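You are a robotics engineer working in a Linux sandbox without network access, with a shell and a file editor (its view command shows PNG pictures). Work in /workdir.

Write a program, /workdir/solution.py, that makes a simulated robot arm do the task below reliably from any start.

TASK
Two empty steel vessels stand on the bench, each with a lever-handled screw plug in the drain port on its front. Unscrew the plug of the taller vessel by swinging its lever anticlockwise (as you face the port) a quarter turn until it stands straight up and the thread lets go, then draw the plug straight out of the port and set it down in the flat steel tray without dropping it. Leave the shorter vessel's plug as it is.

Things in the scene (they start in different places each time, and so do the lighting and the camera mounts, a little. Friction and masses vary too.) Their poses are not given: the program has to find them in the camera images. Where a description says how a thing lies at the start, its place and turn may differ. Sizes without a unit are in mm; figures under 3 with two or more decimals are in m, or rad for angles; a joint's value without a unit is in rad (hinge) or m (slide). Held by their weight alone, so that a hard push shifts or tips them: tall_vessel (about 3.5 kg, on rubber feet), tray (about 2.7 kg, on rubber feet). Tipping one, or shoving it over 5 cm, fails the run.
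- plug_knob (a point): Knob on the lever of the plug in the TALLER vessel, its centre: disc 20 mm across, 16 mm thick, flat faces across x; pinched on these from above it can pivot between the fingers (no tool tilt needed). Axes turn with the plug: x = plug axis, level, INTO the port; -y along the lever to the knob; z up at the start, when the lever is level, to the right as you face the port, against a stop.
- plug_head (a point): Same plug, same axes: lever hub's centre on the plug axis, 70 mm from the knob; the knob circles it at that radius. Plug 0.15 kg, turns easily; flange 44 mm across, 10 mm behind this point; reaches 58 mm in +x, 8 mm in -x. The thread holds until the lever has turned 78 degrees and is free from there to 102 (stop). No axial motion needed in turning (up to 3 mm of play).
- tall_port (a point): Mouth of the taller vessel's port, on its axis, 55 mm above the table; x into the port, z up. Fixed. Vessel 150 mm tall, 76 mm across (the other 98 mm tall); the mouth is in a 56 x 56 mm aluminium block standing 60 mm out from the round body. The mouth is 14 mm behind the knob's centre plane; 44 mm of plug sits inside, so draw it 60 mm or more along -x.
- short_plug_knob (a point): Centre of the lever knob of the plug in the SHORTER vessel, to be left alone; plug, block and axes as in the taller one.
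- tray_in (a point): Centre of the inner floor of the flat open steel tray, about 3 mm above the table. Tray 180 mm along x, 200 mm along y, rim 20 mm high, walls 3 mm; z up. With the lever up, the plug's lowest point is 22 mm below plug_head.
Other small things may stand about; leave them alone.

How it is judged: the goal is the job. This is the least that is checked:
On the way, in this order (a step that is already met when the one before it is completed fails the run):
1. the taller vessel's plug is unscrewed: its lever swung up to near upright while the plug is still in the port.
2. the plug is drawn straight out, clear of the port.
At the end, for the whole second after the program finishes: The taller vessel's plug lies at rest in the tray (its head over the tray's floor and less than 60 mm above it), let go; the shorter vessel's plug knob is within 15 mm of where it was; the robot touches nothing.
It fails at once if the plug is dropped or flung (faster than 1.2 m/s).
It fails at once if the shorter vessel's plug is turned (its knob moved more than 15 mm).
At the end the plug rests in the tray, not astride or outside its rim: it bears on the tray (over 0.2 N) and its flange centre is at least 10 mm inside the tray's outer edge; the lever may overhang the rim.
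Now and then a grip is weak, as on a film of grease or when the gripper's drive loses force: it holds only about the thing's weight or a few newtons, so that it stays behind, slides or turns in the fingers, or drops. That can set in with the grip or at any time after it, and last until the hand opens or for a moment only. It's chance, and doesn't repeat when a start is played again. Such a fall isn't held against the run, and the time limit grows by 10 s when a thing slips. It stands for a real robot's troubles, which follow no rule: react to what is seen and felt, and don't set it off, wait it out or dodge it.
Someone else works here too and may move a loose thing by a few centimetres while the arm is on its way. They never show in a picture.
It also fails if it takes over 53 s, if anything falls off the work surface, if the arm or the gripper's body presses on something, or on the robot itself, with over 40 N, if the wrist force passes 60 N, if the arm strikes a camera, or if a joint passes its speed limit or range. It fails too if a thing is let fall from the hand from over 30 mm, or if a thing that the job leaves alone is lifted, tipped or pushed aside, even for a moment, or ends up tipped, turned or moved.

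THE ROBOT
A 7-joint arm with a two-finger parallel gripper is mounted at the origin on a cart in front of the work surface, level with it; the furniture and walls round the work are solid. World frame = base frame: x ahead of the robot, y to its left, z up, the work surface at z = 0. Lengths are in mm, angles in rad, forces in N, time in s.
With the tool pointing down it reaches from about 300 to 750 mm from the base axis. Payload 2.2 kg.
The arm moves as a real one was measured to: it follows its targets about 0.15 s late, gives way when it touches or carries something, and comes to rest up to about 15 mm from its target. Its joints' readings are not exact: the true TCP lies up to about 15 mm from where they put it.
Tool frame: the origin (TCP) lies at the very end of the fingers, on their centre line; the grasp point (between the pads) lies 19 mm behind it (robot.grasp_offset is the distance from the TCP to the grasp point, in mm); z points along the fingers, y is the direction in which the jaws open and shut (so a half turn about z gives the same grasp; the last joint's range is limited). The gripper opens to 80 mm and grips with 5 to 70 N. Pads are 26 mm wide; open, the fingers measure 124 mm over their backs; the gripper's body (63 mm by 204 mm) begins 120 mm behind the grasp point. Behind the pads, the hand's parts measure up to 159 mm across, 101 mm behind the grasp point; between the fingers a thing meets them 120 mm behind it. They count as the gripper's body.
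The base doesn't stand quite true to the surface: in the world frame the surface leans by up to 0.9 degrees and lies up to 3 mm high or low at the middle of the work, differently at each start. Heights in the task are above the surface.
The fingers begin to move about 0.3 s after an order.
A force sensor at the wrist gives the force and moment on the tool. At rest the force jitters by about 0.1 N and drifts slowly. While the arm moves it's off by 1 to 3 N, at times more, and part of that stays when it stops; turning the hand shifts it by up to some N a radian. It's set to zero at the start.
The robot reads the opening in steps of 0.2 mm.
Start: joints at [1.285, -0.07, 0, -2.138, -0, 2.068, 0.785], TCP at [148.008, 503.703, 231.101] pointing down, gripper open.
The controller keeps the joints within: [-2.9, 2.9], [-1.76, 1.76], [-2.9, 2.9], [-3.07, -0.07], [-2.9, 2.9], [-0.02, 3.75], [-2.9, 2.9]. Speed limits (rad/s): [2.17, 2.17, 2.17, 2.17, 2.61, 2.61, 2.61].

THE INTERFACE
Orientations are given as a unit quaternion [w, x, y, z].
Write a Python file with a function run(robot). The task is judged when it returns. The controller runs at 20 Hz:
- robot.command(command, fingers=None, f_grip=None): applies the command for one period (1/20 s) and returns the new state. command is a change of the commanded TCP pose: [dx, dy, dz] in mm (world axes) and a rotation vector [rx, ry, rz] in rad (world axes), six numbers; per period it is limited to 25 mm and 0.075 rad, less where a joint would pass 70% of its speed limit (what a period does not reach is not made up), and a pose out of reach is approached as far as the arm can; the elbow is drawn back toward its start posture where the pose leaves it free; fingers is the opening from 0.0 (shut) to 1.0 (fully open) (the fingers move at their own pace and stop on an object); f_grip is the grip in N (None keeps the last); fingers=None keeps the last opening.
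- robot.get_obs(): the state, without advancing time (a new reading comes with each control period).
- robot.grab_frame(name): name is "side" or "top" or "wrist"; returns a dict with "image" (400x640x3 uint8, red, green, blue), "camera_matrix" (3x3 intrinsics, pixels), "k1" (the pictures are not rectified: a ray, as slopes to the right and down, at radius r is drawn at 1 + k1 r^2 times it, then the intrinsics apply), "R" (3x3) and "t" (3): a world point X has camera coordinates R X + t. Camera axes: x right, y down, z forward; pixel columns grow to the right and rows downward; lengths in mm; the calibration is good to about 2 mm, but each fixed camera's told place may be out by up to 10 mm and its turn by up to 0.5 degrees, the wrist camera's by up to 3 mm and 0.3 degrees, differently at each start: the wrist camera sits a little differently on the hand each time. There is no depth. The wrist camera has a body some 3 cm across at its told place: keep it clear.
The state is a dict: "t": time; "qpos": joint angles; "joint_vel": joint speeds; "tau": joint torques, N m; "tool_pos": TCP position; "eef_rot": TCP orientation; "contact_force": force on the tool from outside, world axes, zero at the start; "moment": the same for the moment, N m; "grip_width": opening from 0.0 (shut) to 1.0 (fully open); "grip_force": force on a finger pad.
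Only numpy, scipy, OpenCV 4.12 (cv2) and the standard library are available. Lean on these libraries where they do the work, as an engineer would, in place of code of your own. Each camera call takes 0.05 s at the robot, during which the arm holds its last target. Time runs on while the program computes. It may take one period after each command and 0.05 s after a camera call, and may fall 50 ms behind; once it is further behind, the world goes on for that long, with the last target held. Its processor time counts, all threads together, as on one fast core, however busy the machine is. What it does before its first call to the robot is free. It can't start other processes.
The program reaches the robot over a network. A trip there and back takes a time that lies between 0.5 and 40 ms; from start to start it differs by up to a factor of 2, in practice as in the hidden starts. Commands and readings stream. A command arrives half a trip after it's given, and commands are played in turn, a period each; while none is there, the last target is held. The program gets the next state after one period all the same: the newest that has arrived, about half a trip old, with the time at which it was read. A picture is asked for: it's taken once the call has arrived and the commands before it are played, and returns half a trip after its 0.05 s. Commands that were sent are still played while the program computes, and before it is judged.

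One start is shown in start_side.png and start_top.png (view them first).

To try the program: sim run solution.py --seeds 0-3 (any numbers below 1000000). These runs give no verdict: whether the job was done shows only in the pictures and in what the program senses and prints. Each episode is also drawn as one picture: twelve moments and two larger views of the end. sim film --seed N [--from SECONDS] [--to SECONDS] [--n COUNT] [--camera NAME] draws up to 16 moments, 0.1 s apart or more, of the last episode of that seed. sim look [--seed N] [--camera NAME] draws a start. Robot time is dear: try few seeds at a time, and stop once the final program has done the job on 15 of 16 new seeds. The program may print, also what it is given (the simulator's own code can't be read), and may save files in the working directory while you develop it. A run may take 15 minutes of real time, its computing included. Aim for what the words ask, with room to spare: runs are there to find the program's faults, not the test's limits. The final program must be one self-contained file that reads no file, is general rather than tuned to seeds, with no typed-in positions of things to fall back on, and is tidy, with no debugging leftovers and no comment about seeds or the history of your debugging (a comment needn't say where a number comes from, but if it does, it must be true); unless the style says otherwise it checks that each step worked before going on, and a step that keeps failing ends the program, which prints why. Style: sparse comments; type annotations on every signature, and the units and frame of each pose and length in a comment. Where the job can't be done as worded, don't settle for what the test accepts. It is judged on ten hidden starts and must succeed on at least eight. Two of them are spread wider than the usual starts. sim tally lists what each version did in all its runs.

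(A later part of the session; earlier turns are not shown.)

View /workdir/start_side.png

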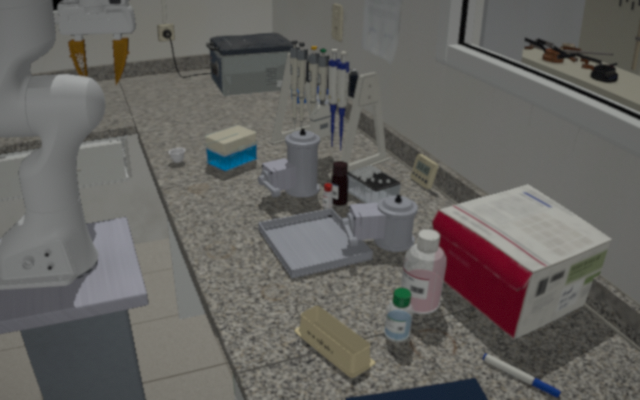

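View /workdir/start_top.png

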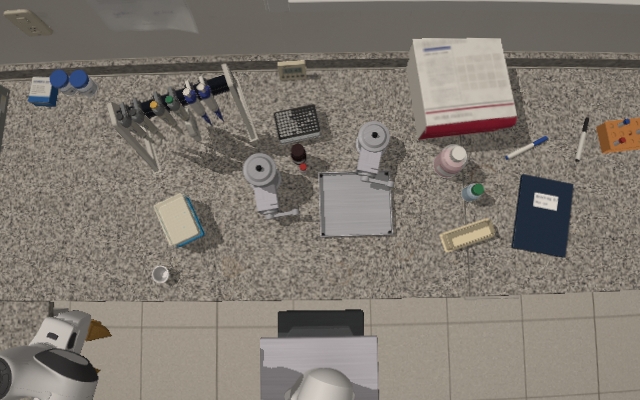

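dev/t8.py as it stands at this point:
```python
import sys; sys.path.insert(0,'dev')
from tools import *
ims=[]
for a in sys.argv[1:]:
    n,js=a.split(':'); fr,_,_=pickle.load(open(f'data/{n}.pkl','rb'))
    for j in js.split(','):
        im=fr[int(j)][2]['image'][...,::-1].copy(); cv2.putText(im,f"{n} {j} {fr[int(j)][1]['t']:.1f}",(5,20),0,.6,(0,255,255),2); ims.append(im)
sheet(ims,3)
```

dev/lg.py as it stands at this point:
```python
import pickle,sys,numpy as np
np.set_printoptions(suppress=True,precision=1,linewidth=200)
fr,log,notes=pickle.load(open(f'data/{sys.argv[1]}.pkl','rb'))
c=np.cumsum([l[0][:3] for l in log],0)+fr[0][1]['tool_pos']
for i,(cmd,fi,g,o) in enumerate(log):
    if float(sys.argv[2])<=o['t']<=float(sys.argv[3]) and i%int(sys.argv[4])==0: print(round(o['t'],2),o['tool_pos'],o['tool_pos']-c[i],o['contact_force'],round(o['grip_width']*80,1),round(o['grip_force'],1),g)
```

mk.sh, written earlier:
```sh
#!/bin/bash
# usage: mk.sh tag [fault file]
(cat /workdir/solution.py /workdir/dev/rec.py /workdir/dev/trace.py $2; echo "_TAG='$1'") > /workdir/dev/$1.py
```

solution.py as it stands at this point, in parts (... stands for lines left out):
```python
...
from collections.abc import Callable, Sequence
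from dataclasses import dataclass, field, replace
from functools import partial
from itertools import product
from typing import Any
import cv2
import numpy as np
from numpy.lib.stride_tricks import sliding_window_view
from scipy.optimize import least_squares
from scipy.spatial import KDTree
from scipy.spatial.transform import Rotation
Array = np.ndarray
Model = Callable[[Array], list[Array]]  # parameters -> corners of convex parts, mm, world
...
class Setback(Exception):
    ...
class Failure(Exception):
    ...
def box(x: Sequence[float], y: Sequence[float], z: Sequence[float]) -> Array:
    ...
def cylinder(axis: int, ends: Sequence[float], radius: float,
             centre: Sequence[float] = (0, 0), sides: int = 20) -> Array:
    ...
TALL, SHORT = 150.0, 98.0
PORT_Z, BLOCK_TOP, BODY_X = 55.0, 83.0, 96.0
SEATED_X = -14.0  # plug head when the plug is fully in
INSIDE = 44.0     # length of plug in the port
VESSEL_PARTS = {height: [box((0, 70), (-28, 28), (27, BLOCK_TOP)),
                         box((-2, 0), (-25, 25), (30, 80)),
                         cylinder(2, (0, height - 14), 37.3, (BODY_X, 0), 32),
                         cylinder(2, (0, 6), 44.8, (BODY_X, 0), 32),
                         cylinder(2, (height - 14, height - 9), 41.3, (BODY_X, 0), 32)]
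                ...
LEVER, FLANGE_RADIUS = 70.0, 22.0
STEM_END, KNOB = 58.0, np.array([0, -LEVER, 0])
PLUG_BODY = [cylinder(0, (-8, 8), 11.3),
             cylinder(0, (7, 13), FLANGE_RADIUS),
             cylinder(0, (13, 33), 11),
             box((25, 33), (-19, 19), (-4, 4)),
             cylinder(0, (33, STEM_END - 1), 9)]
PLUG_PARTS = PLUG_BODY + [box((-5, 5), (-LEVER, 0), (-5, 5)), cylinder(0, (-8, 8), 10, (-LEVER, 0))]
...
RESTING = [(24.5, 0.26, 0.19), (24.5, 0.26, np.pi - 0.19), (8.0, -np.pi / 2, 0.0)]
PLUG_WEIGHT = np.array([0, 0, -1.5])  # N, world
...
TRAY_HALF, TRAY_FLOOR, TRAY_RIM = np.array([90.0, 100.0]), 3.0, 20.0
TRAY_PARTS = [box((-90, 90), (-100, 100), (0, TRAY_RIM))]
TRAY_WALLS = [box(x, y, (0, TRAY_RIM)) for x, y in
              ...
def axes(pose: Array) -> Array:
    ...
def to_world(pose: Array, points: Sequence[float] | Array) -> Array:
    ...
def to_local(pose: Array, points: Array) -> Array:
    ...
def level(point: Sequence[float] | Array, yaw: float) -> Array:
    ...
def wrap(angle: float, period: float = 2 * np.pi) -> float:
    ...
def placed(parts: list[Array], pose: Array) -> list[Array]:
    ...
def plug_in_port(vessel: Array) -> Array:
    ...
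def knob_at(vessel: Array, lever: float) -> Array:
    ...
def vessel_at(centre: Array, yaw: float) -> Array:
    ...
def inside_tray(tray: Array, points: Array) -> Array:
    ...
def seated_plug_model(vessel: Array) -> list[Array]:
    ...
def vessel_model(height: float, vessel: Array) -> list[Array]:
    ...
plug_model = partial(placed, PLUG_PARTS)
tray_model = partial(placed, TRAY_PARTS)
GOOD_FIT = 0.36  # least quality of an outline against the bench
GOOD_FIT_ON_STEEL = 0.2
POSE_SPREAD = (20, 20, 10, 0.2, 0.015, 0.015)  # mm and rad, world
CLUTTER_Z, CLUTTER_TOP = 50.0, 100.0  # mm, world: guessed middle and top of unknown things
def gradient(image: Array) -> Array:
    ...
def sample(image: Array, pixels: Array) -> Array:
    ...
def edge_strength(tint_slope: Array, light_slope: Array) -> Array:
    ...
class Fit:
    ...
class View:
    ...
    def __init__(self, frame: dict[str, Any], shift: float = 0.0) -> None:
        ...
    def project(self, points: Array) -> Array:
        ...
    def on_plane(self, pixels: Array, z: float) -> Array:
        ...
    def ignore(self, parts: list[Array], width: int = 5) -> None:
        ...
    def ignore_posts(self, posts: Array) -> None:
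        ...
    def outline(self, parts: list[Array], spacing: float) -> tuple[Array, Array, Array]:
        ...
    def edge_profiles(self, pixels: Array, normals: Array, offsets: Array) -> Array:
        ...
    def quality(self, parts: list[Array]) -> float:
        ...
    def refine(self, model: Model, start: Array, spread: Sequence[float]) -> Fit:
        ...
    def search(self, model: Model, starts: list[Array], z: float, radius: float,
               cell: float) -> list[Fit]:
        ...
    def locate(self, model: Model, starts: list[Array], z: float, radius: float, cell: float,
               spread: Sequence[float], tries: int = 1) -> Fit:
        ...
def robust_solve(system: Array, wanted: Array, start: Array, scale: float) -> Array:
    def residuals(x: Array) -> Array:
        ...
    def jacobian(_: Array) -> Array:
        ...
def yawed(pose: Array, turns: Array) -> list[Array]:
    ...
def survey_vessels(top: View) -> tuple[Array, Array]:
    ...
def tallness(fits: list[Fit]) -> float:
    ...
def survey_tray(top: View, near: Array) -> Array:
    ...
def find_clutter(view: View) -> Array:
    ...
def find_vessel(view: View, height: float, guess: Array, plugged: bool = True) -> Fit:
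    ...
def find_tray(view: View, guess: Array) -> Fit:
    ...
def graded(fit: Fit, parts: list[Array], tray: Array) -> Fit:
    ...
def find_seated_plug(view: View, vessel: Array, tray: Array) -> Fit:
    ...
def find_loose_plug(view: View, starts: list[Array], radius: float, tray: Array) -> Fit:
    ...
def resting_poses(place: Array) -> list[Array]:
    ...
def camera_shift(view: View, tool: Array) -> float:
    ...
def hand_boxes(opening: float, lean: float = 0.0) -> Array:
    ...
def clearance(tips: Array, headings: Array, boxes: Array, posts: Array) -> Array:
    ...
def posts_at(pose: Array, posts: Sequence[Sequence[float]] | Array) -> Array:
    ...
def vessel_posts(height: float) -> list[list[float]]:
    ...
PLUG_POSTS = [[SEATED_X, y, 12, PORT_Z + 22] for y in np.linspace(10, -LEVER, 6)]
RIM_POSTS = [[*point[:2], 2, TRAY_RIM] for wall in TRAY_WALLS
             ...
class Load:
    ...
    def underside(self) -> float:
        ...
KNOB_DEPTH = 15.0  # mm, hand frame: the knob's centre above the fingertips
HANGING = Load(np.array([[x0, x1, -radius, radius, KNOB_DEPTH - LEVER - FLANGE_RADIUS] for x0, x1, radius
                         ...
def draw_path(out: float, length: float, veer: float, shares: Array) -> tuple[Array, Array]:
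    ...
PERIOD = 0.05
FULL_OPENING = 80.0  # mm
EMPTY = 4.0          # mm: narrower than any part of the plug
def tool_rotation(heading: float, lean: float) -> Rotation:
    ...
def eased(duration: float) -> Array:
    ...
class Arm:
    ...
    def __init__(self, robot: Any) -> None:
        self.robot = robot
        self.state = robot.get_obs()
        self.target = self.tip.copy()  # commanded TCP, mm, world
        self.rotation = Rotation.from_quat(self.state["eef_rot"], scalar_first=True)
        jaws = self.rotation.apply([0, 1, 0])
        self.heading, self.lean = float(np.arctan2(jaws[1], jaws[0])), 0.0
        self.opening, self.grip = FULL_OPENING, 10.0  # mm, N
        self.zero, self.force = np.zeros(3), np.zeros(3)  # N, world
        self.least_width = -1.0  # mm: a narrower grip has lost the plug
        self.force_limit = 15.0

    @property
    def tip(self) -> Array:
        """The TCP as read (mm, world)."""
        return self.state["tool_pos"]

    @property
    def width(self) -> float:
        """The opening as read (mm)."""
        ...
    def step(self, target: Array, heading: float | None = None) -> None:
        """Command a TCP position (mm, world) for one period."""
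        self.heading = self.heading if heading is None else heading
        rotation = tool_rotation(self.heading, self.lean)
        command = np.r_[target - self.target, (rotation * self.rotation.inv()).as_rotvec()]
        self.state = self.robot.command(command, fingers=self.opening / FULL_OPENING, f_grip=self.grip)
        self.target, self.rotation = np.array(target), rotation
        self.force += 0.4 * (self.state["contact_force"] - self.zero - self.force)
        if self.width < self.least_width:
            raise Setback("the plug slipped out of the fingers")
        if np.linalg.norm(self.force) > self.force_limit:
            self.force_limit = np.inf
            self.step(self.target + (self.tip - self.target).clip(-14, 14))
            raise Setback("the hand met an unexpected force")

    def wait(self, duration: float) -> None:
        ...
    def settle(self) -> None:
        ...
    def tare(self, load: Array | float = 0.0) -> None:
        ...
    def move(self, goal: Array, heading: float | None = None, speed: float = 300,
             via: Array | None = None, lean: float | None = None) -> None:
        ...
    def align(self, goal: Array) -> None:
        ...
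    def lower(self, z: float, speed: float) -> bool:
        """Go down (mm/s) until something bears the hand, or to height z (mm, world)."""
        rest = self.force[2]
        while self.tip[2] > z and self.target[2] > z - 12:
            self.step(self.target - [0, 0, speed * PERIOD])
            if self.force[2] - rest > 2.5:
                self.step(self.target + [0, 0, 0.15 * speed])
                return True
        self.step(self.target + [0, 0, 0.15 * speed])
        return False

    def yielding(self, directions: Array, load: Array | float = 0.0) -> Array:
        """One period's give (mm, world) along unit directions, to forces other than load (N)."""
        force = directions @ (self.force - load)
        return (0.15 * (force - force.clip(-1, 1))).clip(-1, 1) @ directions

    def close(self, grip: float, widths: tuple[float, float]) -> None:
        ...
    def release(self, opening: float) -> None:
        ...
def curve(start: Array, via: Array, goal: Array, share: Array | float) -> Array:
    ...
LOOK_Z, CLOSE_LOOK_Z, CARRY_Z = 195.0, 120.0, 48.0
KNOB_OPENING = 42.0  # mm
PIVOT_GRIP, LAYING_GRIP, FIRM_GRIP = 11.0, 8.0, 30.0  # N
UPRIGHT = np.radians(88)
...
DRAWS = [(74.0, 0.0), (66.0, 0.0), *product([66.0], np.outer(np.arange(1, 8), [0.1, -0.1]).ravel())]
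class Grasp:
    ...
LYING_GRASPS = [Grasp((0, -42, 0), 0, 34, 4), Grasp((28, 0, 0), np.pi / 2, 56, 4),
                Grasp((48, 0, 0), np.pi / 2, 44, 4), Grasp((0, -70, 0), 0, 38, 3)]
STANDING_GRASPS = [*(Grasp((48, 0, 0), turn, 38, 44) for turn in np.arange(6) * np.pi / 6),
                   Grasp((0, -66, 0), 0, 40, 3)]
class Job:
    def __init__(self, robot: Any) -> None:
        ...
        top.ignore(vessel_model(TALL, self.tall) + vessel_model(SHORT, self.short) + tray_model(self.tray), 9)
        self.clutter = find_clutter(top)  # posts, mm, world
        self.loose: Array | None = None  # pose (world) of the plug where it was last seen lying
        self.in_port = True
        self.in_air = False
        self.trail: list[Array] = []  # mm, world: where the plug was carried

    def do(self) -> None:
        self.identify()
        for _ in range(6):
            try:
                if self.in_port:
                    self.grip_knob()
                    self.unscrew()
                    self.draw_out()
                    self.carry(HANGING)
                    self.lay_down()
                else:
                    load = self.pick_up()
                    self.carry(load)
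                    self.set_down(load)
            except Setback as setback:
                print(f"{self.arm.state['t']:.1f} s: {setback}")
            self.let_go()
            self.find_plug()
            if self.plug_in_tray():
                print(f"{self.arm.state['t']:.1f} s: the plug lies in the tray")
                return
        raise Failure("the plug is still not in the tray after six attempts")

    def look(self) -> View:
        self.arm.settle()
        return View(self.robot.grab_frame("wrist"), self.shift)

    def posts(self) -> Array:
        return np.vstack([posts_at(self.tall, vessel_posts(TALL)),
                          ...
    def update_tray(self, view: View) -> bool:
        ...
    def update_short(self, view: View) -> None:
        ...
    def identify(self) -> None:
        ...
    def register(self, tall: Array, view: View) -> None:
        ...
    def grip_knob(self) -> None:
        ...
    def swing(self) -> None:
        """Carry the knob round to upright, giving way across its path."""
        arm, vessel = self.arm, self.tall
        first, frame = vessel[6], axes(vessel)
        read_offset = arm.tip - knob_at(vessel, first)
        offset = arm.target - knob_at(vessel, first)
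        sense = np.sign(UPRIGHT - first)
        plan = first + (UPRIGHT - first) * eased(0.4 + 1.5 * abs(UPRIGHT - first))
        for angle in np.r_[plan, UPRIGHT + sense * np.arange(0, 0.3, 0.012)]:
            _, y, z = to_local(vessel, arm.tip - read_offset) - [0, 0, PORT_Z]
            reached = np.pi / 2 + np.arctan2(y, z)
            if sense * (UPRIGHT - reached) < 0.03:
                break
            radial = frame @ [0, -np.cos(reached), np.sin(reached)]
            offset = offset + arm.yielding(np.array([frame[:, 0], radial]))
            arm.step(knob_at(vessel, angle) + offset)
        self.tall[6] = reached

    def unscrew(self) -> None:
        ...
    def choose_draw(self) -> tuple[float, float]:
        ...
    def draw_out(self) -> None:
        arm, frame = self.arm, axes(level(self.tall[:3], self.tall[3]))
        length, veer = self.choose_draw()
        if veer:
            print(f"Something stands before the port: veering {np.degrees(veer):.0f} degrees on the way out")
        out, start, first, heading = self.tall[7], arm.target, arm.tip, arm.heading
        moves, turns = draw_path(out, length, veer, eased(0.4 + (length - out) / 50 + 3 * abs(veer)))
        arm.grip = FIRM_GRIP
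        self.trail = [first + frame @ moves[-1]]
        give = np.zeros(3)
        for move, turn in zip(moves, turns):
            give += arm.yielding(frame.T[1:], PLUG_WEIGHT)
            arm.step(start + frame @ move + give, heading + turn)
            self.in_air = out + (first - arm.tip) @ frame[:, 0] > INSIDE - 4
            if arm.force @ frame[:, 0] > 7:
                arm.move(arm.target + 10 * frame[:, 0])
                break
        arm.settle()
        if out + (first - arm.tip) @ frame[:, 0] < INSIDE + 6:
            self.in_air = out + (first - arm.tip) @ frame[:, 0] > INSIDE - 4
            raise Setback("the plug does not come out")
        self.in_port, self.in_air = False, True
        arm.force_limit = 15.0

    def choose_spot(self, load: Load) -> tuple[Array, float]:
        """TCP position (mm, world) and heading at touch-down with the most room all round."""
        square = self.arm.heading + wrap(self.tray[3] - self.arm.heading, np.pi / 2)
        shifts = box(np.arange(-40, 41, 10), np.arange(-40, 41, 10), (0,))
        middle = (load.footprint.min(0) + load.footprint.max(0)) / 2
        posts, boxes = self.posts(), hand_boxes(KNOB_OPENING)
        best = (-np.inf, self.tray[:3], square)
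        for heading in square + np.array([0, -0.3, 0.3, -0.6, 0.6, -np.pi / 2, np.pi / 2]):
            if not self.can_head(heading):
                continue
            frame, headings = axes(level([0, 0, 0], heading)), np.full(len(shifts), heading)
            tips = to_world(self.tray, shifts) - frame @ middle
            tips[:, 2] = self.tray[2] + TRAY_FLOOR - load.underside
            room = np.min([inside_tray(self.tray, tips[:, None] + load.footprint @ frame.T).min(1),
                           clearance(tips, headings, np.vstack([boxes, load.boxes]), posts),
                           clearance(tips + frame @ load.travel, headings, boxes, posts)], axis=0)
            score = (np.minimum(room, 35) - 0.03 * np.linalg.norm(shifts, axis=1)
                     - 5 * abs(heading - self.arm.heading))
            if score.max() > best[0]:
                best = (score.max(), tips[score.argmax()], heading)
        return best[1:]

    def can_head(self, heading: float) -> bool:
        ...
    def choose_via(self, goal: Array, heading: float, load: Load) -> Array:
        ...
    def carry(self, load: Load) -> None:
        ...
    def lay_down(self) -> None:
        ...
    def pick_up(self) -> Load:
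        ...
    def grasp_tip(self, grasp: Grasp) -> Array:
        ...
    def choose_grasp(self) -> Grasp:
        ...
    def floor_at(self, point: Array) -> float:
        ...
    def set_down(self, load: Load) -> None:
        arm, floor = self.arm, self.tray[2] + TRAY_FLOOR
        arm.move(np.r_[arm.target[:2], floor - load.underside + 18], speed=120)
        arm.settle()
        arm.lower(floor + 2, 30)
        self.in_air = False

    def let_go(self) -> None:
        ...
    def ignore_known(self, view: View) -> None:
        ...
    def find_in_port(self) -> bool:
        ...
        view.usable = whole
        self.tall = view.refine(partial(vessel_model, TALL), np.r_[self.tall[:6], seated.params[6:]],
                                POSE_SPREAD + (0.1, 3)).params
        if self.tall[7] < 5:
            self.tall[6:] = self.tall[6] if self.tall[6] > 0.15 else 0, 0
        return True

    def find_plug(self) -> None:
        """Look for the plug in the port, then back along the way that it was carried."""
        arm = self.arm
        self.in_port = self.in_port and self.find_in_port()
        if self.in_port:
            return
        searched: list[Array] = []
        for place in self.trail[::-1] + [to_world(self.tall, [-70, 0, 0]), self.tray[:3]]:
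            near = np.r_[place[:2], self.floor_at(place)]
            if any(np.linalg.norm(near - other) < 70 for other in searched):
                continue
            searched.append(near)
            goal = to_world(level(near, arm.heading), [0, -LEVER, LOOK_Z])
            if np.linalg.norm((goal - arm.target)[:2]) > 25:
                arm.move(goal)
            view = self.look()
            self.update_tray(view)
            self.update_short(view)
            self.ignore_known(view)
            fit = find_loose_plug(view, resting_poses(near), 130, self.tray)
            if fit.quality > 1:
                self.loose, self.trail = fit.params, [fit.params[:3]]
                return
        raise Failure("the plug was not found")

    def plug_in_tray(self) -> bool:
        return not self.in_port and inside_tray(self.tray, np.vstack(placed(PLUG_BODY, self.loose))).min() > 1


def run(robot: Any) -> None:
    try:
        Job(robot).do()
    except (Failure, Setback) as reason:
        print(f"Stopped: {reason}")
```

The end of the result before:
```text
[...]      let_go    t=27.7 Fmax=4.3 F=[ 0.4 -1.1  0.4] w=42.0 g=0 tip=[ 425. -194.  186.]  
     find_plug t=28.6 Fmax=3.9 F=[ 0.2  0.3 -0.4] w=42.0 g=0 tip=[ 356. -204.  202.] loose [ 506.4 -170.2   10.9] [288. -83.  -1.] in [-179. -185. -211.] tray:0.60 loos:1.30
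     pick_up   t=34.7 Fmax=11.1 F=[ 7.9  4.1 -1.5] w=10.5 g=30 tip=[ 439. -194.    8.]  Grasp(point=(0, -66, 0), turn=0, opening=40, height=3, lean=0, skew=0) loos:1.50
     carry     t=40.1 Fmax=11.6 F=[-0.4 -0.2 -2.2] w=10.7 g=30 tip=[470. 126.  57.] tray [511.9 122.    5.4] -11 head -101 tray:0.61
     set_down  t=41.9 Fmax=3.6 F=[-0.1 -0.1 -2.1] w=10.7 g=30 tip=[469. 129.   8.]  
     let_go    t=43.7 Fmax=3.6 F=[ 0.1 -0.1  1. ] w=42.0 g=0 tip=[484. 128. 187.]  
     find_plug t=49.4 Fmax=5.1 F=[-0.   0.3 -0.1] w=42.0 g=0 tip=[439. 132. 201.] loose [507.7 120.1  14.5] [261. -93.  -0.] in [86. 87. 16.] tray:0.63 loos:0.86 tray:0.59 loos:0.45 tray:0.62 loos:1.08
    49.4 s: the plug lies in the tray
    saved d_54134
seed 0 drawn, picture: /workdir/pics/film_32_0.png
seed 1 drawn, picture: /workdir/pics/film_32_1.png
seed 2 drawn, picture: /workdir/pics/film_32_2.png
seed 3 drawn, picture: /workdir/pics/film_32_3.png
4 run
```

```bash
cd /workdir; python3 dev/t8.py d_52602:6,7 d_54134:7,8,10,12,14 d_56303:8,11; python3 dev/lg.py d_54134 23.5 26 3; echo; python3 dev/lg.py d_54134 32.5 35.5 3
```

View /workdir/pics/z.png

```text
23.55 [ 438.3 -183.    35. ] [-3.5  2.   6. ] [ 0.6  0.1 -0.1] 39.9 0.0 30.0
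23.7 [ 437.7 -182.8   32.7] [-4.1  2.3  9. ] [-0.1 -0.3  0.1] 39.9 0.0 30.0
23.85 [ 437.5 -182.7   27. ] [-4.3  2.4  8.5] [ 0.1  0.5 -0.3] 39.9 0.0 30.0
24.0 [ 437.4 -182.6   20.7] [-4.4  2.5  7.5] [ 0.4 -0.  -0.5] 39.9 0.0 30.0
24.15 [ 437.4 -182.5   15.4] [-4.4  2.5  7.4] [-0.3 -0.3 -0.5] 39.9 0.0 30.0
24.3 [ 437.4 -182.5   10.4] [-4.4  2.6  7.7] [-0.1  0.1 -0.2] 39.9 0.0 30.0
24.45 [ 437.3 -182.4    5.3] [-4.5  2.7  0.8] [ 0.  -0.8 -0. ] 39.9 0.0 30.0
24.6 [ 437.2 -182.4    2. ] [-4.6  2.7 -2.5] [-0.1 -0.2  0.3] 39.9 0.0 30.0
24.75 [ 438.4 -182.8    2.7] [-3.4  2.2 -1.8] [ 0.1 -0.4 -0.1] 39.9 0.0 30.0
24.9 [ 438.5 -182.9    2.8] [-3.3  2.1 -1.7] [-0.  -0.2 -0.4] 30.8 0.0 30.0
25.05 [ 438.4 -183.1    2.8] [-3.3  1.9 -1.7] [ 0.2  0.4 -0.5] 16.3 24.5 30.0
25.2 [ 438.4 -183.1    2.8] [-3.3  1.9 -1.7] [-0.7  0.1 -0.3] 16.1 30.0 30.0
25.35 [ 438.4 -183.2    2.8] [-0.4  2.7 -2.7] [ 0.1 -0.2 -0.5] 15.8 4.7 30.0
25.5 [ 438.  -184.1    2.8] [10.1  4.8 -6.3] [ 0.3  0.5 -0.5] 15.8 4.5 30.0
25.65 [ 432.8 -187.6    2.8] [14.   3.7 -9.2] [ 1.   0.4 -0.1] 15.5 4.6 30.0
25.8 [ 421.5 -191.     5. ] [  3.5   0.5 -13.3] [-2.  -0.3  0.5] 2.7 1.2 30.0
25.95 [ 420.1 -192.3   11.1] [ 2.1 -0.8 -7.1] [-0.6 -1.6 -1.3] 0.5 0.4 30.0

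32.58 [ 439.3 -189.6   33.9] [-3.8  2.3  8.4] [ 0.3 -0.8 -0.4] 39.9 0.0 30.0
32.73 [ 438.9 -189.4   29.1] [-4.2  2.5  8.8] [ 0.4 -0.1  0. ] 39.9 0.0 30.0
32.88 [ 438.8 -189.3   22.7] [-4.3  2.7  7.7] [-0.3 -0.6 -0.6] 39.9 0.0 30.0
33.03 [ 438.8 -189.3   17.1] [-4.3  2.7  7.3] [-0.1 -0.1 -0.3] 39.9 0.0 30.0
33.18 [ 438.9 -189.3   12.1] [-4.3  2.7  7.6] [-0.3 -0.4 -0.7] 39.9 0.0 30.0
33.33 [ 438.8 -189.2    7. ] [-4.3  2.8  0.7] [ 0.1 -1.5  0.4] 39.9 0.0 30.0
33.48 [ 438.6 -189.2    3.8] [-4.5  2.8 -2.5] [-0.7 -0.6 -0. ] 39.9 0.0 30.0
33.63 [ 439.8 -189.7    4.5] [-3.4  2.3 -1.8] [ 0.  -0.  -0.5] 39.9 0.0 30.0
33.78 [ 439.9 -189.7    4.5] [-3.3  2.2 -1.7] [-0.1 -0.1 -0.4] 30.8 0.0 30.0
33.93 [ 439.9 -189.7    4.5] [-3.3  2.2 -1.7] [-0.4  0.2 -0.5] 16.1 3.7 30.0
34.08 [ 439.9 -189.7    4.5] [-3.3  2.2 -1.7] [-0.3 -0.2 -0.3] 10.5 30.0 30.0
34.23 [ 439.9 -189.7    4.5] [-2.5  2.4 -2. ] [-0.3 -0.  -0.1] 10.5 30.0 30.0
34.38 [ 439.8 -189.9    4.5] [ 5.6  4.5 -4.5] [ 0.7  0.8 -0.4] 10.5 30.0 30.0
34.53 [ 439.7 -191.4    5.2] [16.5  5.9 -7.2] [ 5.8  2.6 -0.9] 10.5 30.0 30.0
34.68 [ 439.  -194.2    8.3] [21.2  4.7 -5.8] [ 9.8  4.  -1.8] 10.5 30.0 30.0
34.83 [ 435.4 -195.3   11.6] [ 17.6   3.5 -16.6] [ 8.2  3.7 -2.3] 10.5 30.0 30.0
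34.98 [ 428.6 -199.2   16.9] [ 10.8  -0.4 -35.1] [ 0.   0.5 -3.8] 10.5 30.0 30.0
```

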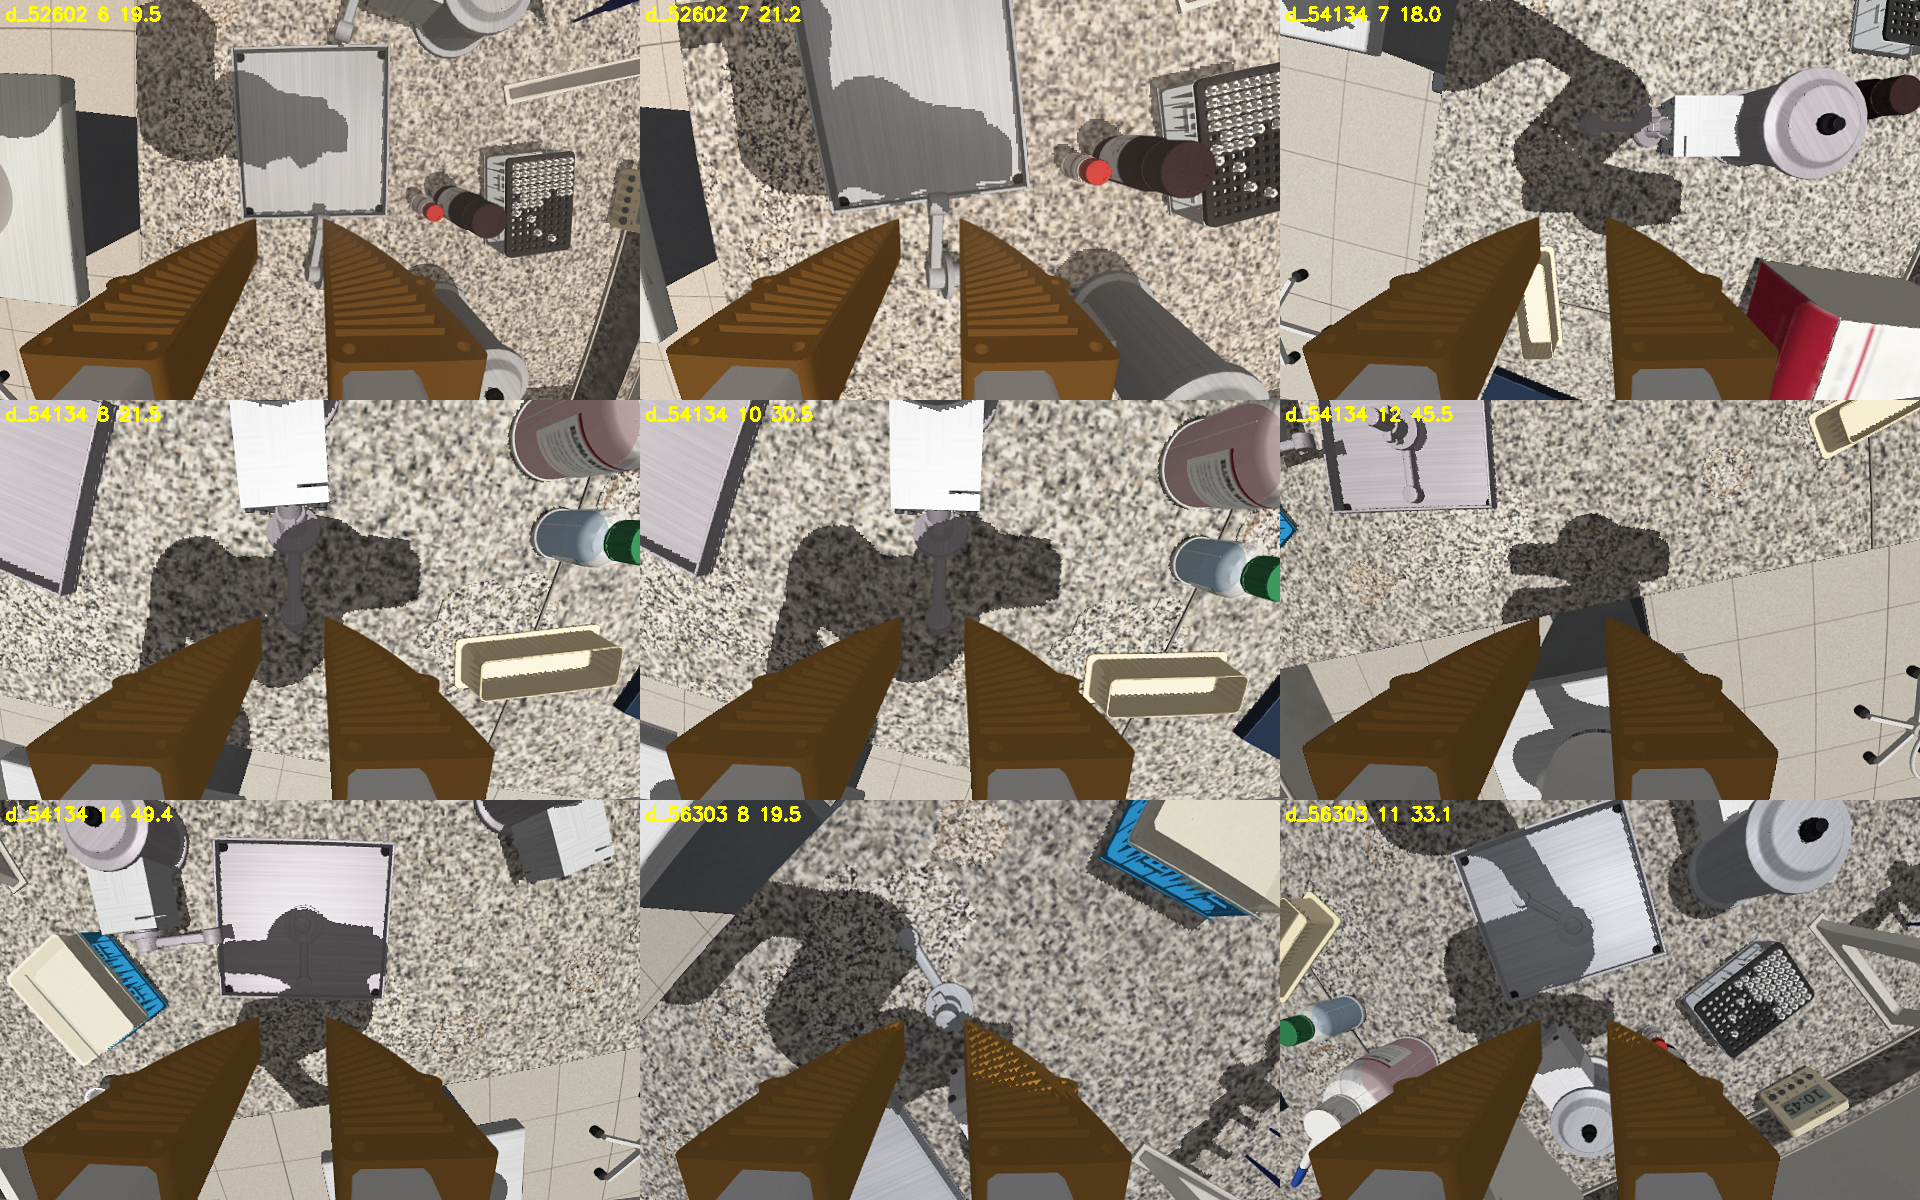

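```bash
cd /workdir; python3 - <<'E'
s=open('solution.py').read()
def rep(a,b,n=1):
    global s
    assert s.count(a)==n,(s.count(a),a)
    s=s.replace(a,b)
def between(a,b,new):
    global s
    i=s.index(a);j=s.index(b,i); s=s[:i]+new+s[j:]
rep('''        self.force_limit = 15.0

    @property
    def tip''','''        self.force_limit = 15.0
        self.slack_periods = 0

    @property
    def weak(self) -> bool:
        """Whether the fingers have for a while pressed much less than they were told to."""
        return self.slack_periods >= 6

    @property
    def tip''')
rep('''        if self.width < self.least_width:
''','''        slack = self.least_width > 0 and self.state["grip_force"] < 0.5 * self.grip
        self.slack_periods = self.slack_periods + 1 if slack else 0
        if self.width < self.least_width:
''')
between("        rest = self.force[2]\n","    def yielding",'''        rest, borne = self.force[2], False
        while not borne and self.tip[2] > z + 0.1 * speed and self.target[2] > z - 15:
            self.step(self.target - [0, 0, speed * PERIOD])
            borne = self.force[2] - rest > 2.5
        self.step(self.target + [0, 0, 0.15 * speed])  # the target runs ahead of the arm
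        return borne

''')
rep('''            arm.step(knob_at(vessel, angle) + offset)
''','''            arm.step(knob_at(vessel, angle) + offset)
            if arm.weak:
                raise Setback("the grip on the knob is weak")
''')
between("        give = np.zeros(3)\n        for move, turn in zip","    def choose_spot",'''        give = np.zeros(3)

        def follow(index: int) -> float:
            """One period at a point of the path; returns how far the plug is out (mm)."""
            give[:] += arm.yielding(frame.T[1:], PLUG_WEIGHT)
            arm.step(start + frame @ moves[index] + give, heading + turns[index])
            return out + (first - arm.tip) @ frame[:, 0]

        for reached in range(len(moves)):
            drawn = follow(reached)
            if arm.force @ frame[:, 0] > 7 or (arm.weak and drawn < INSIDE / 2):
                arm.move(arm.target + 6 * frame[:, 0] * (drawn > INSIDE))
                break
        arm.settle()
        if out + (first - arm.tip) @ frame[:, 0] < INSIDE + 4:
            for index in range(reached, -1, -1):  # half out, it would fall when let go
                follow(index)
            arm.settle()
            raise Setback("the plug does not come out")
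        self.in_port, self.in_air = False, True
        arm.force_limit = 15.0

''')
rep('''        arm.lower(floor + 2, 30)
        self.in_air = False
''','''        if not arm.lower(floor - 8, 25):
            raise Setback("the plug did not meet the tray's floor")
        self.in_air = False
        self.trail.append(to_world(level(arm.tip, arm.heading), load.footprint.mean(0)))
''')
between("    def do(self)","    def look(self)",'''    def do(self) -> str:
        """Work until the plug lies in the tray, and say how it ended."""
        self.identify()
        for _ in range(6):
            delivered = self.attempt()
            self.let_go()
            if not self.find_plug(widely=not delivered):
                if delivered:
                    return "The plug was set down in the tray, but the camera cannot make it out there."
                raise Failure("the plug was not found")
            if self.plug_in_tray():
                return "The plug lies in the tray."
        raise Failure("the plug is still not in the tray after six attempts")

    def attempt(self) -> bool:
        """Take the plug from where it is to the tray; False after a setback."""
        try:
            if self.in_port:
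                self.grip_knob()
                self.unscrew()
                self.draw_out()
                self.carry(HANGING)
                self.lay_down()
            else:
                load = self.pick_up()
                self.carry(load)
                self.set_down(load)
        except Setback as setback:
            print(f"Setback at {self.arm.state['t']:.1f} s: {setback}")
            return False
        return True

''')
between("    def find_plug","    def plug_in_tray",'''    def find_near(self, place: Array) -> Fit:
        """Graded fit of the loose plug, seen from above a place (mm, world)."""
        near = np.r_[place[:2], self.floor_at(place)]
        goal = to_world(level(near, self.arm.heading), [0, -LEVER, LOOK_Z])
        if np.linalg.norm((goal - self.arm.target)[:2]) > 25:
            self.arm.move(goal)
        view = self.look()
        self.update_tray(view)
        self.update_short(view)
        self.ignore_known(view)
        return find_loose_plug(view, resting_poses(near), 130, self.tray)

    def find_plug(self, widely: bool) -> bool:
        """Look in the port or where the plug was last held; if widely, back along its way too."""
        self.in_port = self.in_port and self.find_in_port()
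        if self.in_port:
            return True
        places = self.trail[::-1] + [to_world(self.tall, [-70, 0, 0]), self.tray[:3]]
        searched: list[Array] = []
        for place in places if widely else places[:1]:
            if any(np.linalg.norm((place - other)[:2]) < 70 for other in searched):
                continue
            searched.append(place)
            fit = self.find_near(place)
            if fit.quality > 0.9 and np.linalg.norm((fit.params[:3] - place)[:2]) > 50:
                fit = self.find_near(fit.params[:3])  # part of it may have been out of sight
            if fit.quality > 1:
                self.loose, self.trail = fit.params, [fit.params[:3]]
                return True
        return False

''')
rep("        Job(robot).do()\n","        print(Job(robot).do())\n")
open('solution.py','w').write(s)
E
dev/mk.sh e; sim run dev/e.py --seeds 12-19 | cut -c1-230
```

```text
seed 12: ran (24.83 s, 1.16 s of it while the program computed)
  peaks (forces smoothed over 0.04 s; joint_speed as a share of its limit): {'wrist_N': 4.74, 'joint_speed': 0.39}
  printed:
     identify  t=3.5 Fmax=4.1 F=[-0.7  0.1  0.1] w=42.0 g=0 tip=[ 496. -132.  196.] tall [551.  -75.2  13.2] [-3.9 -2.1 -1.   0. ] out 0.0 vess:0.61 vess:0.39
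     grip_knob t=8.4 Fmax=4.0 F=[-0.5 -0.2  0. ] w=14.8 g=11 tip=[ 532. -141.   51.] tall [551.4 -73.9  11.5] [-3.8 -1.8 -0.8  0. ] out 0.0 vess:0.57
     swing     t=11.7 Fmax=5.7 F=[-1.2 -2.5  1.7] w=14.3 g=11 tip=[536. -74. 125.] tall [551.4 -73.9  11.5] [-3.8 -1.8 -0.8 86.9] out 0.0 
     unscrew   t=12.0 Fmax=5.7 F=[-1.  -2.3  1.4] w=14.3 g=11 tip=[536. -71. 125.] tall [551.4 -73.9  11.5] [-3.8 -1.8 -0.8 85.7] out 0.0 
     draw_out  t=14.2 Fmax=3.2 F=[ 0.1  0.1 -2.1] w=13.6 g=30 tip=[454. -63. 125.]  draw74,0.0
     carry     t=16.1 Fmax=6.2 F=[-0.1  0.6 -2.2] w=13.6 g=30 tip=[423. -28. 137.] tray [441.3 -70.7   8.2] 5 head 5 tray:0.68
     lay_down  t=20.9 Fmax=5.4 F=[-0.3  0.6  1.2] w=14.8 g=8 tip=[ 426. -135.   19.]  
     let_go    t=22.6 Fmax=2.7 F=[-0.3 -0.5  0.4] w=42.0 g=0 tip=[ 441. -135.  192.]  
     find_plug t=23.2 Fmax=2.1 F=[-0.3 -0.1  0.2] w=42.0 g=0 tip=[ 436. -134.  205.] loose [425.9 -73.3  35.5] [ 3. 14. 10.] in [87. 46. 32.] tray:0.66 loos:1.63
    The plug lies in the tray.
    saved e_54842
seed 13: ran (28.12 s, 2.07 s of it while the program computed)
  peaks (forces smoothed over 0.04 s; joint_speed as a share of its limit): {'wrist_N': 4.71, 'joint_speed': 0.46}; upsets: ['tray was moved 32 mm at 2.1 s']
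  printed:
     identify  t=3.9 Fmax=4.0 F=[ 0.2  0.  -0. ] w=42.0 g=0 tip=[ 540. -198.  192.] tall [ 555.6 -127.4   10.2] [15.6 -1.  -0.3  0. ] out 0.0 vess:0.60 vess:0.44
     grip_knob t=8.7 Fmax=4.5 F=[-0.3 -0.   0.2] w=14.4 g=11 tip=[ 562. -199.   48.] tall [ 556.4 -126.8    8.6] [15.7 -1.1 -0.1  0. ] out 0.0 vess:0.57
     swing     t=12.1 Fmax=4.4 F=[ 0.2 -3.4  1.3] w=14.3 g=11 tip=[ 545. -135.  122.] tall [ 556.4 -126.8    8.6] [15.7 -1.1 -0.1 86.4] out 0.0 
     unscrew   t=12.4 Fmax=4.4 F=[ 0.1 -2.6  1.6] w=14.3 g=11 tip=[ 543. -132.  122.] tall [ 556.4 -126.8    8.6] [15.7 -1.1 -0.1 86.9] out 0.0 
     draw_out  t=14.7 Fmax=3.3 F=[ 0.3  0.  -2.5] w=13.6 g=30 tip=[ 465. -147.  123.]  draw74,0.0
     carry     t=19.4 Fmax=4.0 F=[ 0.1  0.4 -1.6] w=13.6 g=30 tip=[463.  85. 133.] tray [471.8  40.    8.2] -5 head -5 tray:0.66 tray:0.67
     lay_down  t=24.1 Fmax=5.1 F=[-0.5 -0.6  1.6] w=14.8 g=8 tip=[449. -23.  20.]  
     let_go    t=25.8 Fmax=3.5 F=[ 0.6 -0.8  1.9] w=42.0 g=0 tip=[460. -21. 189.]  
     find_plug t=26.4 Fmax=2.3 F=[ 0.1 -0.1  0.3] w=42.0 g=0 tip=[456. -21. 203.] loose [460.4  39.2  35.3] [355.  14. 166.] in [90. 43. 31.] tray:0.64 loos:1.11
    The plug lies in the tray.
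    saved e_54134
seed 14: ran (30.28 s, 1.68 s of it while the program computed)
  peaks (forces smoothed over 0.04 s; joint_speed as a share of its limit): {'wrist_N': 4.14, 'joint_speed': 0.47}
  printed:
     identify  t=4.2 Fmax=3.6 F=[-0.1  0.2  0.1] w=42.0 g=0 tip=[ 389. -290.  197.] tall [ 419.7 -233.8    8.7] [16.1 -1.4 -1.4  0. ] out 0.0 vess:0.67 vess:0.48
     grip_knob t=9.8 Fmax=4.7 F=[-0.4 -0.1  0.3] w=14.6 g=11 tip=[ 427. -304.   47.] tall [ 420.9 -231.8    6.9] [16.2 -1.5 -0.9  0. ] out 0.0 vess:0.63
     swing     t=13.3 Fmax=5.4 F=[ 0.2 -2.4  1.6] w=14.1 g=11 tip=[ 408. -240.  124.] tall [ 420.9 -231.8    6.9] [16.2 -1.5 -0.9 86.6] out 0.0 
     unscrew   t=13.6 Fmax=5.4 F=[ 0.3 -2.5  1.3] w=14.1 g=11 tip=[ 407. -237.  124.] tall [ 420.9 -231.8    6.9] [16.2 -1.5 -0.9 87.3] out 0.0 
     draw_out  t=15.9 Fmax=3.2 F=[-0.  -0.2 -2. ] w=12.4 g=30 tip=[ 335. -255.  122.]  draw74,0.0
     carry     t=21.3 Fmax=3.7 F=[ 0.  -0.2 -2.1] w=12.4 g=30 tip=[552.  67. 132.] tray [568.5  27.7   7.1] -0 head -0 tray:0.68
     lay_down  t=26.4 Fmax=4.9 F=[ 0.2 -0.7  2.3] w=14.6 g=8 tip=[551. -40.  19.]  
     let_go    t=28.1 Fmax=3.1 F=[ 0.3 -0.6  1.4] w=42.0 g=0 tip=[561. -42. 189.]  
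     find_plug t=28.6 Fmax=2.5 F=[-0.   0.1  0.4] w=42.0 g=0 tip=[557. -42. 201.] loose [559.1  27.8  34.3] [-2. 17. 10.] in [88. 42. 34.] tray:0.67 loos:1.61
    The plug lies in the tray.
    saved e_55986
seed 15: ran (25.91 s, 1.81 s of it while the program computed)
  peaks (forces smoothed over 0.04 s; joint_speed as a share of its limit): {'wrist_N': 5.09, 'joint_speed': 0.38}
  printed:
     identify  t=2.9 Fmax=4.5 F=[-0.  -0.1  0.1] w=42.0 g=0 tip=[445. 162. 196.] tall [528.2 196.6  11.8] [-31.   -1.8   0.6   0. ] out 0.0 vess:0.58 vess:0.45
     grip_knob t=7.5 Fmax=3.4 F=[-0.8 -0.6  0.7] w=14.6 g=11 tip=[477. 146.  48.] tall [527.7 197.2   9.8] [-30.7  -1.5   0.7   0. ] out 0.0 vess:0.55
     swing     t=10.7 Fmax=5.6 F=[-1.3 -1.9  0.9] w=14.3 g=11 tip=[509. 202. 124.] tall [527.7 197.2   9.8] [-30.7  -1.5   0.7  86.7] out 0.0 
     unscrew   t=11.0 Fmax=5.6 F=[-1.7 -1.7  1.4] w=14.3 g=11 tip=[511. 205. 124.] tall [527.7 197.2   9.8] [-30.7  -1.5   0.7  85.6] out 0.0 
     draw_out  t=13.3 Fmax=4.2 F=[ 0.2 -0.4 -1.7] w=13.6 g=30 tip=[447. 240. 125.]  draw74,0.0
     carry     t=17.3 Fmax=3.6 F=[-0.6  0.1 -2. ] w=13.6 g=30 tip=[454. -42. 137.] tray [458.8 -87.    4.3] -3 head -20 tray:0.55
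     lay_down  t=21.9 Fmax=8.5 F=[-0.3 -0.4  1.3] w=14.6 g=8 tip=[ 427. -144.   19.]  
     let_go    t=23.7 Fmax=4.1 F=[-0.1 -0.6  1.7] w=42.0 g=0 tip=[ 439. -141.  191.]  
     find_plug t=24.2 Fmax=3.6 F=[ 0.3 -0.   0.1] w=42.0 g=0 tip=[ 435. -140.  204.] loose [455.1 -89.3  31.8] [338.  15.  11.] in [81. 37. 37.] tray:0.56 loos:1.82
    The plug lies in the tray.
    saved e_54673
seed 16: ran (27.7 s, 1.45 s of it while the program computed)
  peaks (forces smoothed over 0.04 s; joint_speed as a share of its limit): {'wrist_N': 4.35, 'joint_speed': 0.48}; upsets: ['tray was moved 20 mm at 2.0 s']
  printed:
     identify  t=4.2 Fmax=3.7 F=[-0.  -0.2 -0.2] w=42.0 g=0 tip=[ 558. -232.  190.] tall [ 583.8 -152.8   13.6] [14.7 -1.4 -1.   0. ] out 0.0 vess:0.61 vess:0.43
     grip_knob t=8.8 Fmax=3.4 F=[0.2 0.1 0.3] w=14.6 g=11 tip=[ 588. -223.   52.] tall [ 584.9 -152.1   12.5] [14.8 -1.3 -1.   0. ] out 0.0 vess:0.63
     swing     t=12.4 Fmax=5.3 F=[-0.3 -2.5  2. ] w=14.1 g=11 tip=[ 573. -158.  128.] tall [ 584.9 -152.1   12.5] [14.8 -1.3 -1.  86.7] out 0.0 
     unscrew   t=12.8 Fmax=5.3 F=[ 0.2 -2.4  1.3] w=14.1 g=11 tip=[ 572. -154.  128.] tall [ 584.9 -152.1   12.5] [14.8 -1.3 -1.  87.9] out 0.0 
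     draw_out  t=15.1 Fmax=3.2 F=[ 0.3  0.1 -1.2] w=12.4 g=30 tip=[ 493. -169.  129.]  draw74,0.0
     carry     t=19.0 Fmax=3.1 F=[-0.4  0.  -1.3] w=12.4 g=30 tip=[474.  73. 139.] tray [500.1  33.9  10.3] 11 head 11 tray:0.63 tray:0.63
     lay_down  t=23.7 Fmax=6.1 F=[-0.1 -0.4  1.6] w=14.6 g=8 tip=[499. -30.  24.]  
     let_go    t=25.5 Fmax=3.7 F=[-1.7  0.1  0.7] w=42.0 g=0 tip=[513. -28. 192.]  
     find_plug t=26.0 Fmax=2.8 F=[-0.3  0.1 -0. ] w=42.0 g=0 tip=[509. -28. 206.] loose [491.8  33.7  37.5] [10. 16. 13.] in [86. 40. 36.] tray:0.64 loos:1.58
    The plug lies in the tray.
    saved e_53655
seed 17: ran (24.83 s, 1.55 s of it while the program computed)
  peaks (forces smoothed over 0.04 s; joint_speed as a share of its limit): {'wrist_N': 5.11, 'joint_speed': 0.41}
  printed:
     identify  t=2.8 Fmax=4.1 F=[0.1 0.1 0.4] w=42.0 g=0 tip=[450. 155. 196.] tall [510.2 223.1  15.2] [ 2.3 -2.7  0.3  0. ] out 0.0 vess:0.66 vess:0.46
     grip_knob t=7.2 Fmax=4.6 F=[-0.3 -0.6  0.3] w=14.6 g=11 tip=[495. 155.  52.] tall [509.3 223.9  13.6] [ 2.6 -2.   0.5  0. ] out 0.0 vess:0.69
     swing     t=10.5 Fmax=6.4 F=[ 0.2 -2.6 -0.5] w=14.3 g=11 tip=[491. 220. 127.] tall [509.3 223.9  13.6] [ 2.6 -2.   0.5 86.7] out 0.0 
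     unscrew   t=10.8 Fmax=6.4 F=[ 0.3 -2.5 -0.3] w=14.3 g=11 tip=[491. 223. 127.] tall [509.3 223.9  13.6] [ 2.6 -2.   0.5 84.7] out 0.0 
     draw_out  t=13.1 Fmax=4.0 F=[ 0.2 -0.3 -1.6] w=13.6 g=30 tip=[417. 215. 127.]  draw74,0.0
     carry     t=16.2 Fmax=3.3 F=[-0.2  0.1 -1.4] w=13.6 g=30 tip=[425. -37. 138.] tray [441.2 -82.5   7.7] -7 head -7 tray:0.67
     lay_down  t=20.9 Fmax=8.7 F=[-0.2 -0.4  1.7] w=14.6 g=8 tip=[ 402. -145.   20.]  
     let_go    t=22.7 Fmax=4.5 F=[ 0.3 -0.1  1. ] w=42.0 g=0 tip=[ 416. -142.  195.]  
     find_plug t=23.2 Fmax=1.9 F=[-0.  -0.3  0.1] w=42.0 g=0 tip=[ 412. -142.  208.] loose [416.  -86.   35.3] [351.  15.  10.] in [78. 56. 28.] tray:0.61 loos:1.81
    The plug lies in the tray.
    saved e_52665
seed 18: ran (28.47 s, 1.7 s of it while the program computed)
  peaks (forces smoothed over 0.04 s; joint_speed as a share of its limit): {'wrist_N': 5.13, 'joint_speed': 0.49}; upsets: ['tray was moved 35 mm at 15.7 s']
  printed:
     identify  t=4.0 Fmax=3.6 F=[-0.3 -0.2  0.2] w=42.0 g=0 tip=[ 400. -209.  197.] tall [ 465.8 -171.2   11.7] [-14.8  -2.6  -0.5   0. ] out 0.0 vess:0.70 vess:0.48
     grip_knob t=8.5 Fmax=3.7 F=[-0.7  0.1  0.8] w=14.8 g=11 tip=[ 435. -230.   49.] tall [ 466.5 -169.3    9.5] [-14.6  -2.3  -0.    0. ] out 0.0 vess:0.70
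     swing     t=12.0 Fmax=5.3 F=[-1.6 -2.   1.2] w=14.1 g=11 tip=[ 451. -166.  124.] tall [ 466.5 -169.3    9.5] [-14.6  -2.3  -0.   86.7] out 0.0 
     unscrew   t=12.3 Fmax=5.3 F=[-1.2 -2.4  1.4] w=14.1 g=11 tip=[ 451. -163.  124.] tall [ 466.5 -169.3    9.5] [-14.6  -2.3  -0.   85.3] out 0.0 
     draw_out  t=14.6 Fmax=4.2 F=[ 0.4 -0.1 -1.7] w=13.6 g=30 tip=[ 378. -140.  124.]  draw74,0.0
     carry     t=19.9 Fmax=4.9 F=[ 0.4  0.1 -1.6] w=13.6 g=30 tip=[543.  99. 132.] tray [524.1  65.5   8.9] -8 head -25 tray:0.68 tray:0.64 tray:0.65
     lay_down  t=24.5 Fmax=5.2 F=[-0.5 -0.4  1.8] w=14.6 g=8 tip=[486.  -1.  24.]  
     let_go    t=26.3 Fmax=3.9 F=[-0.7 -0.2  2. ] w=42.0 g=0 tip=[497.  -0. 189.]  
     find_plug t=26.9 Fmax=3.1 F=[-0.1 -0.2  0.3] w=42.0 g=0 tip=[492.  -0. 204.] loose [518.3  50.1  37. ] [335.  19.  11.] in [83. 40. 22.] tray:0.72 loos:1.58
    The plug lies in the tray.
    saved e_54812
seed 19: ran (26.15 s, 1.27 s of it while the program computed)
  peaks (forces smoothed over 0.04 s; joint_speed as a share of its limit): {'wrist_N': 5.66, 'joint_speed': 0.6}
  printed:
     identify  t=3.7 Fmax=3.6 F=[ 0.2  0.4 -0. ] w=42.0 g=0 tip=[ 486. -131.  196.] tall [ 557.4 -105.2    9.2] [-28.6  -2.3   0.3   0. ] out 0.0 vess:0.62 vess:0.47
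     grip_knob t=8.7 Fmax=4.3 F=[-0.3  0.3  0.6] w=14.6 g=11 tip=[ 511. -158.   45.] tall [ 557.  -104.5    7.4] [-28.2  -1.8   0.7   0. ] out 0.0 vess:0.60
     swing     t=11.9 Fmax=5.1 F=[-0.5 -1.8 -0.2] w=14.4 g=11 tip=[ 541. -101.  121.] tall [ 557.  -104.5    7.4] [-28.2  -1.8   0.7  86.6] out 0.0 
     unscrew   t=12.2 Fmax=5.1 F=[-0.6 -1.6 -0.1] w=14.4 g=11 tip=[542. -98. 121.] tall [ 557.  -104.5    7.4] [-28.2  -1.8   0.7  86. ] out 0.0 
     draw_out  t=14.5 Fmax=3.3 F=[ 0.3  0.6 -1. ] w=13.6 g=30 tip=[475. -63. 122.]  draw74,0.0
     carry     t=17.5 Fmax=4.3 F=[-0.4 -0.2 -1.6] w=13.6 g=30 tip=[478. 123. 134.] tray [444.6 151.9   5.9] -10 head -100 tray:0.55
     lay_down  t=22.3 Fmax=5.7 F=[-0.3  0.   1.2] w=14.8 g=8 tip=[378. 147.  19.]  
     let_go    t=24.1 Fmax=4.5 F=[ 0.4 -0.2  1.4] w=42.0 g=0 tip=[389. 148. 188.]  
     find_plug t=24.6 Fmax=1.8 F=[ 0.3 -0.  -0.2] w=42.0 g=0 tip=[384. 146. 201.] loose [444.  127.9  33.5] [260.  16.  10.] in [66. 20. 24.] tray:0.57 loos:1.75
    The plug lies in the tray.
    saved e_55737
seed 12 drawn, picture: /workdir/pics/film_40_12.png
seed 13 drawn, picture: /workdir/pics/film_40_13.png
seed 14 drawn, picture: /workdir/pics/film_40_14.png
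seed 15 drawn, picture: /workdir/pics/film_40_15.png
seed 16 drawn, picture: /workdir/pics/film_40_16.png
seed 17 drawn, picture: /workdir/pics/film_40_17.png
seed 18 drawn, picture: /workdir/pics/film_40_18.png
seed 19 drawn, picture: /workdir/pics/film_40_19.png
8 run
```

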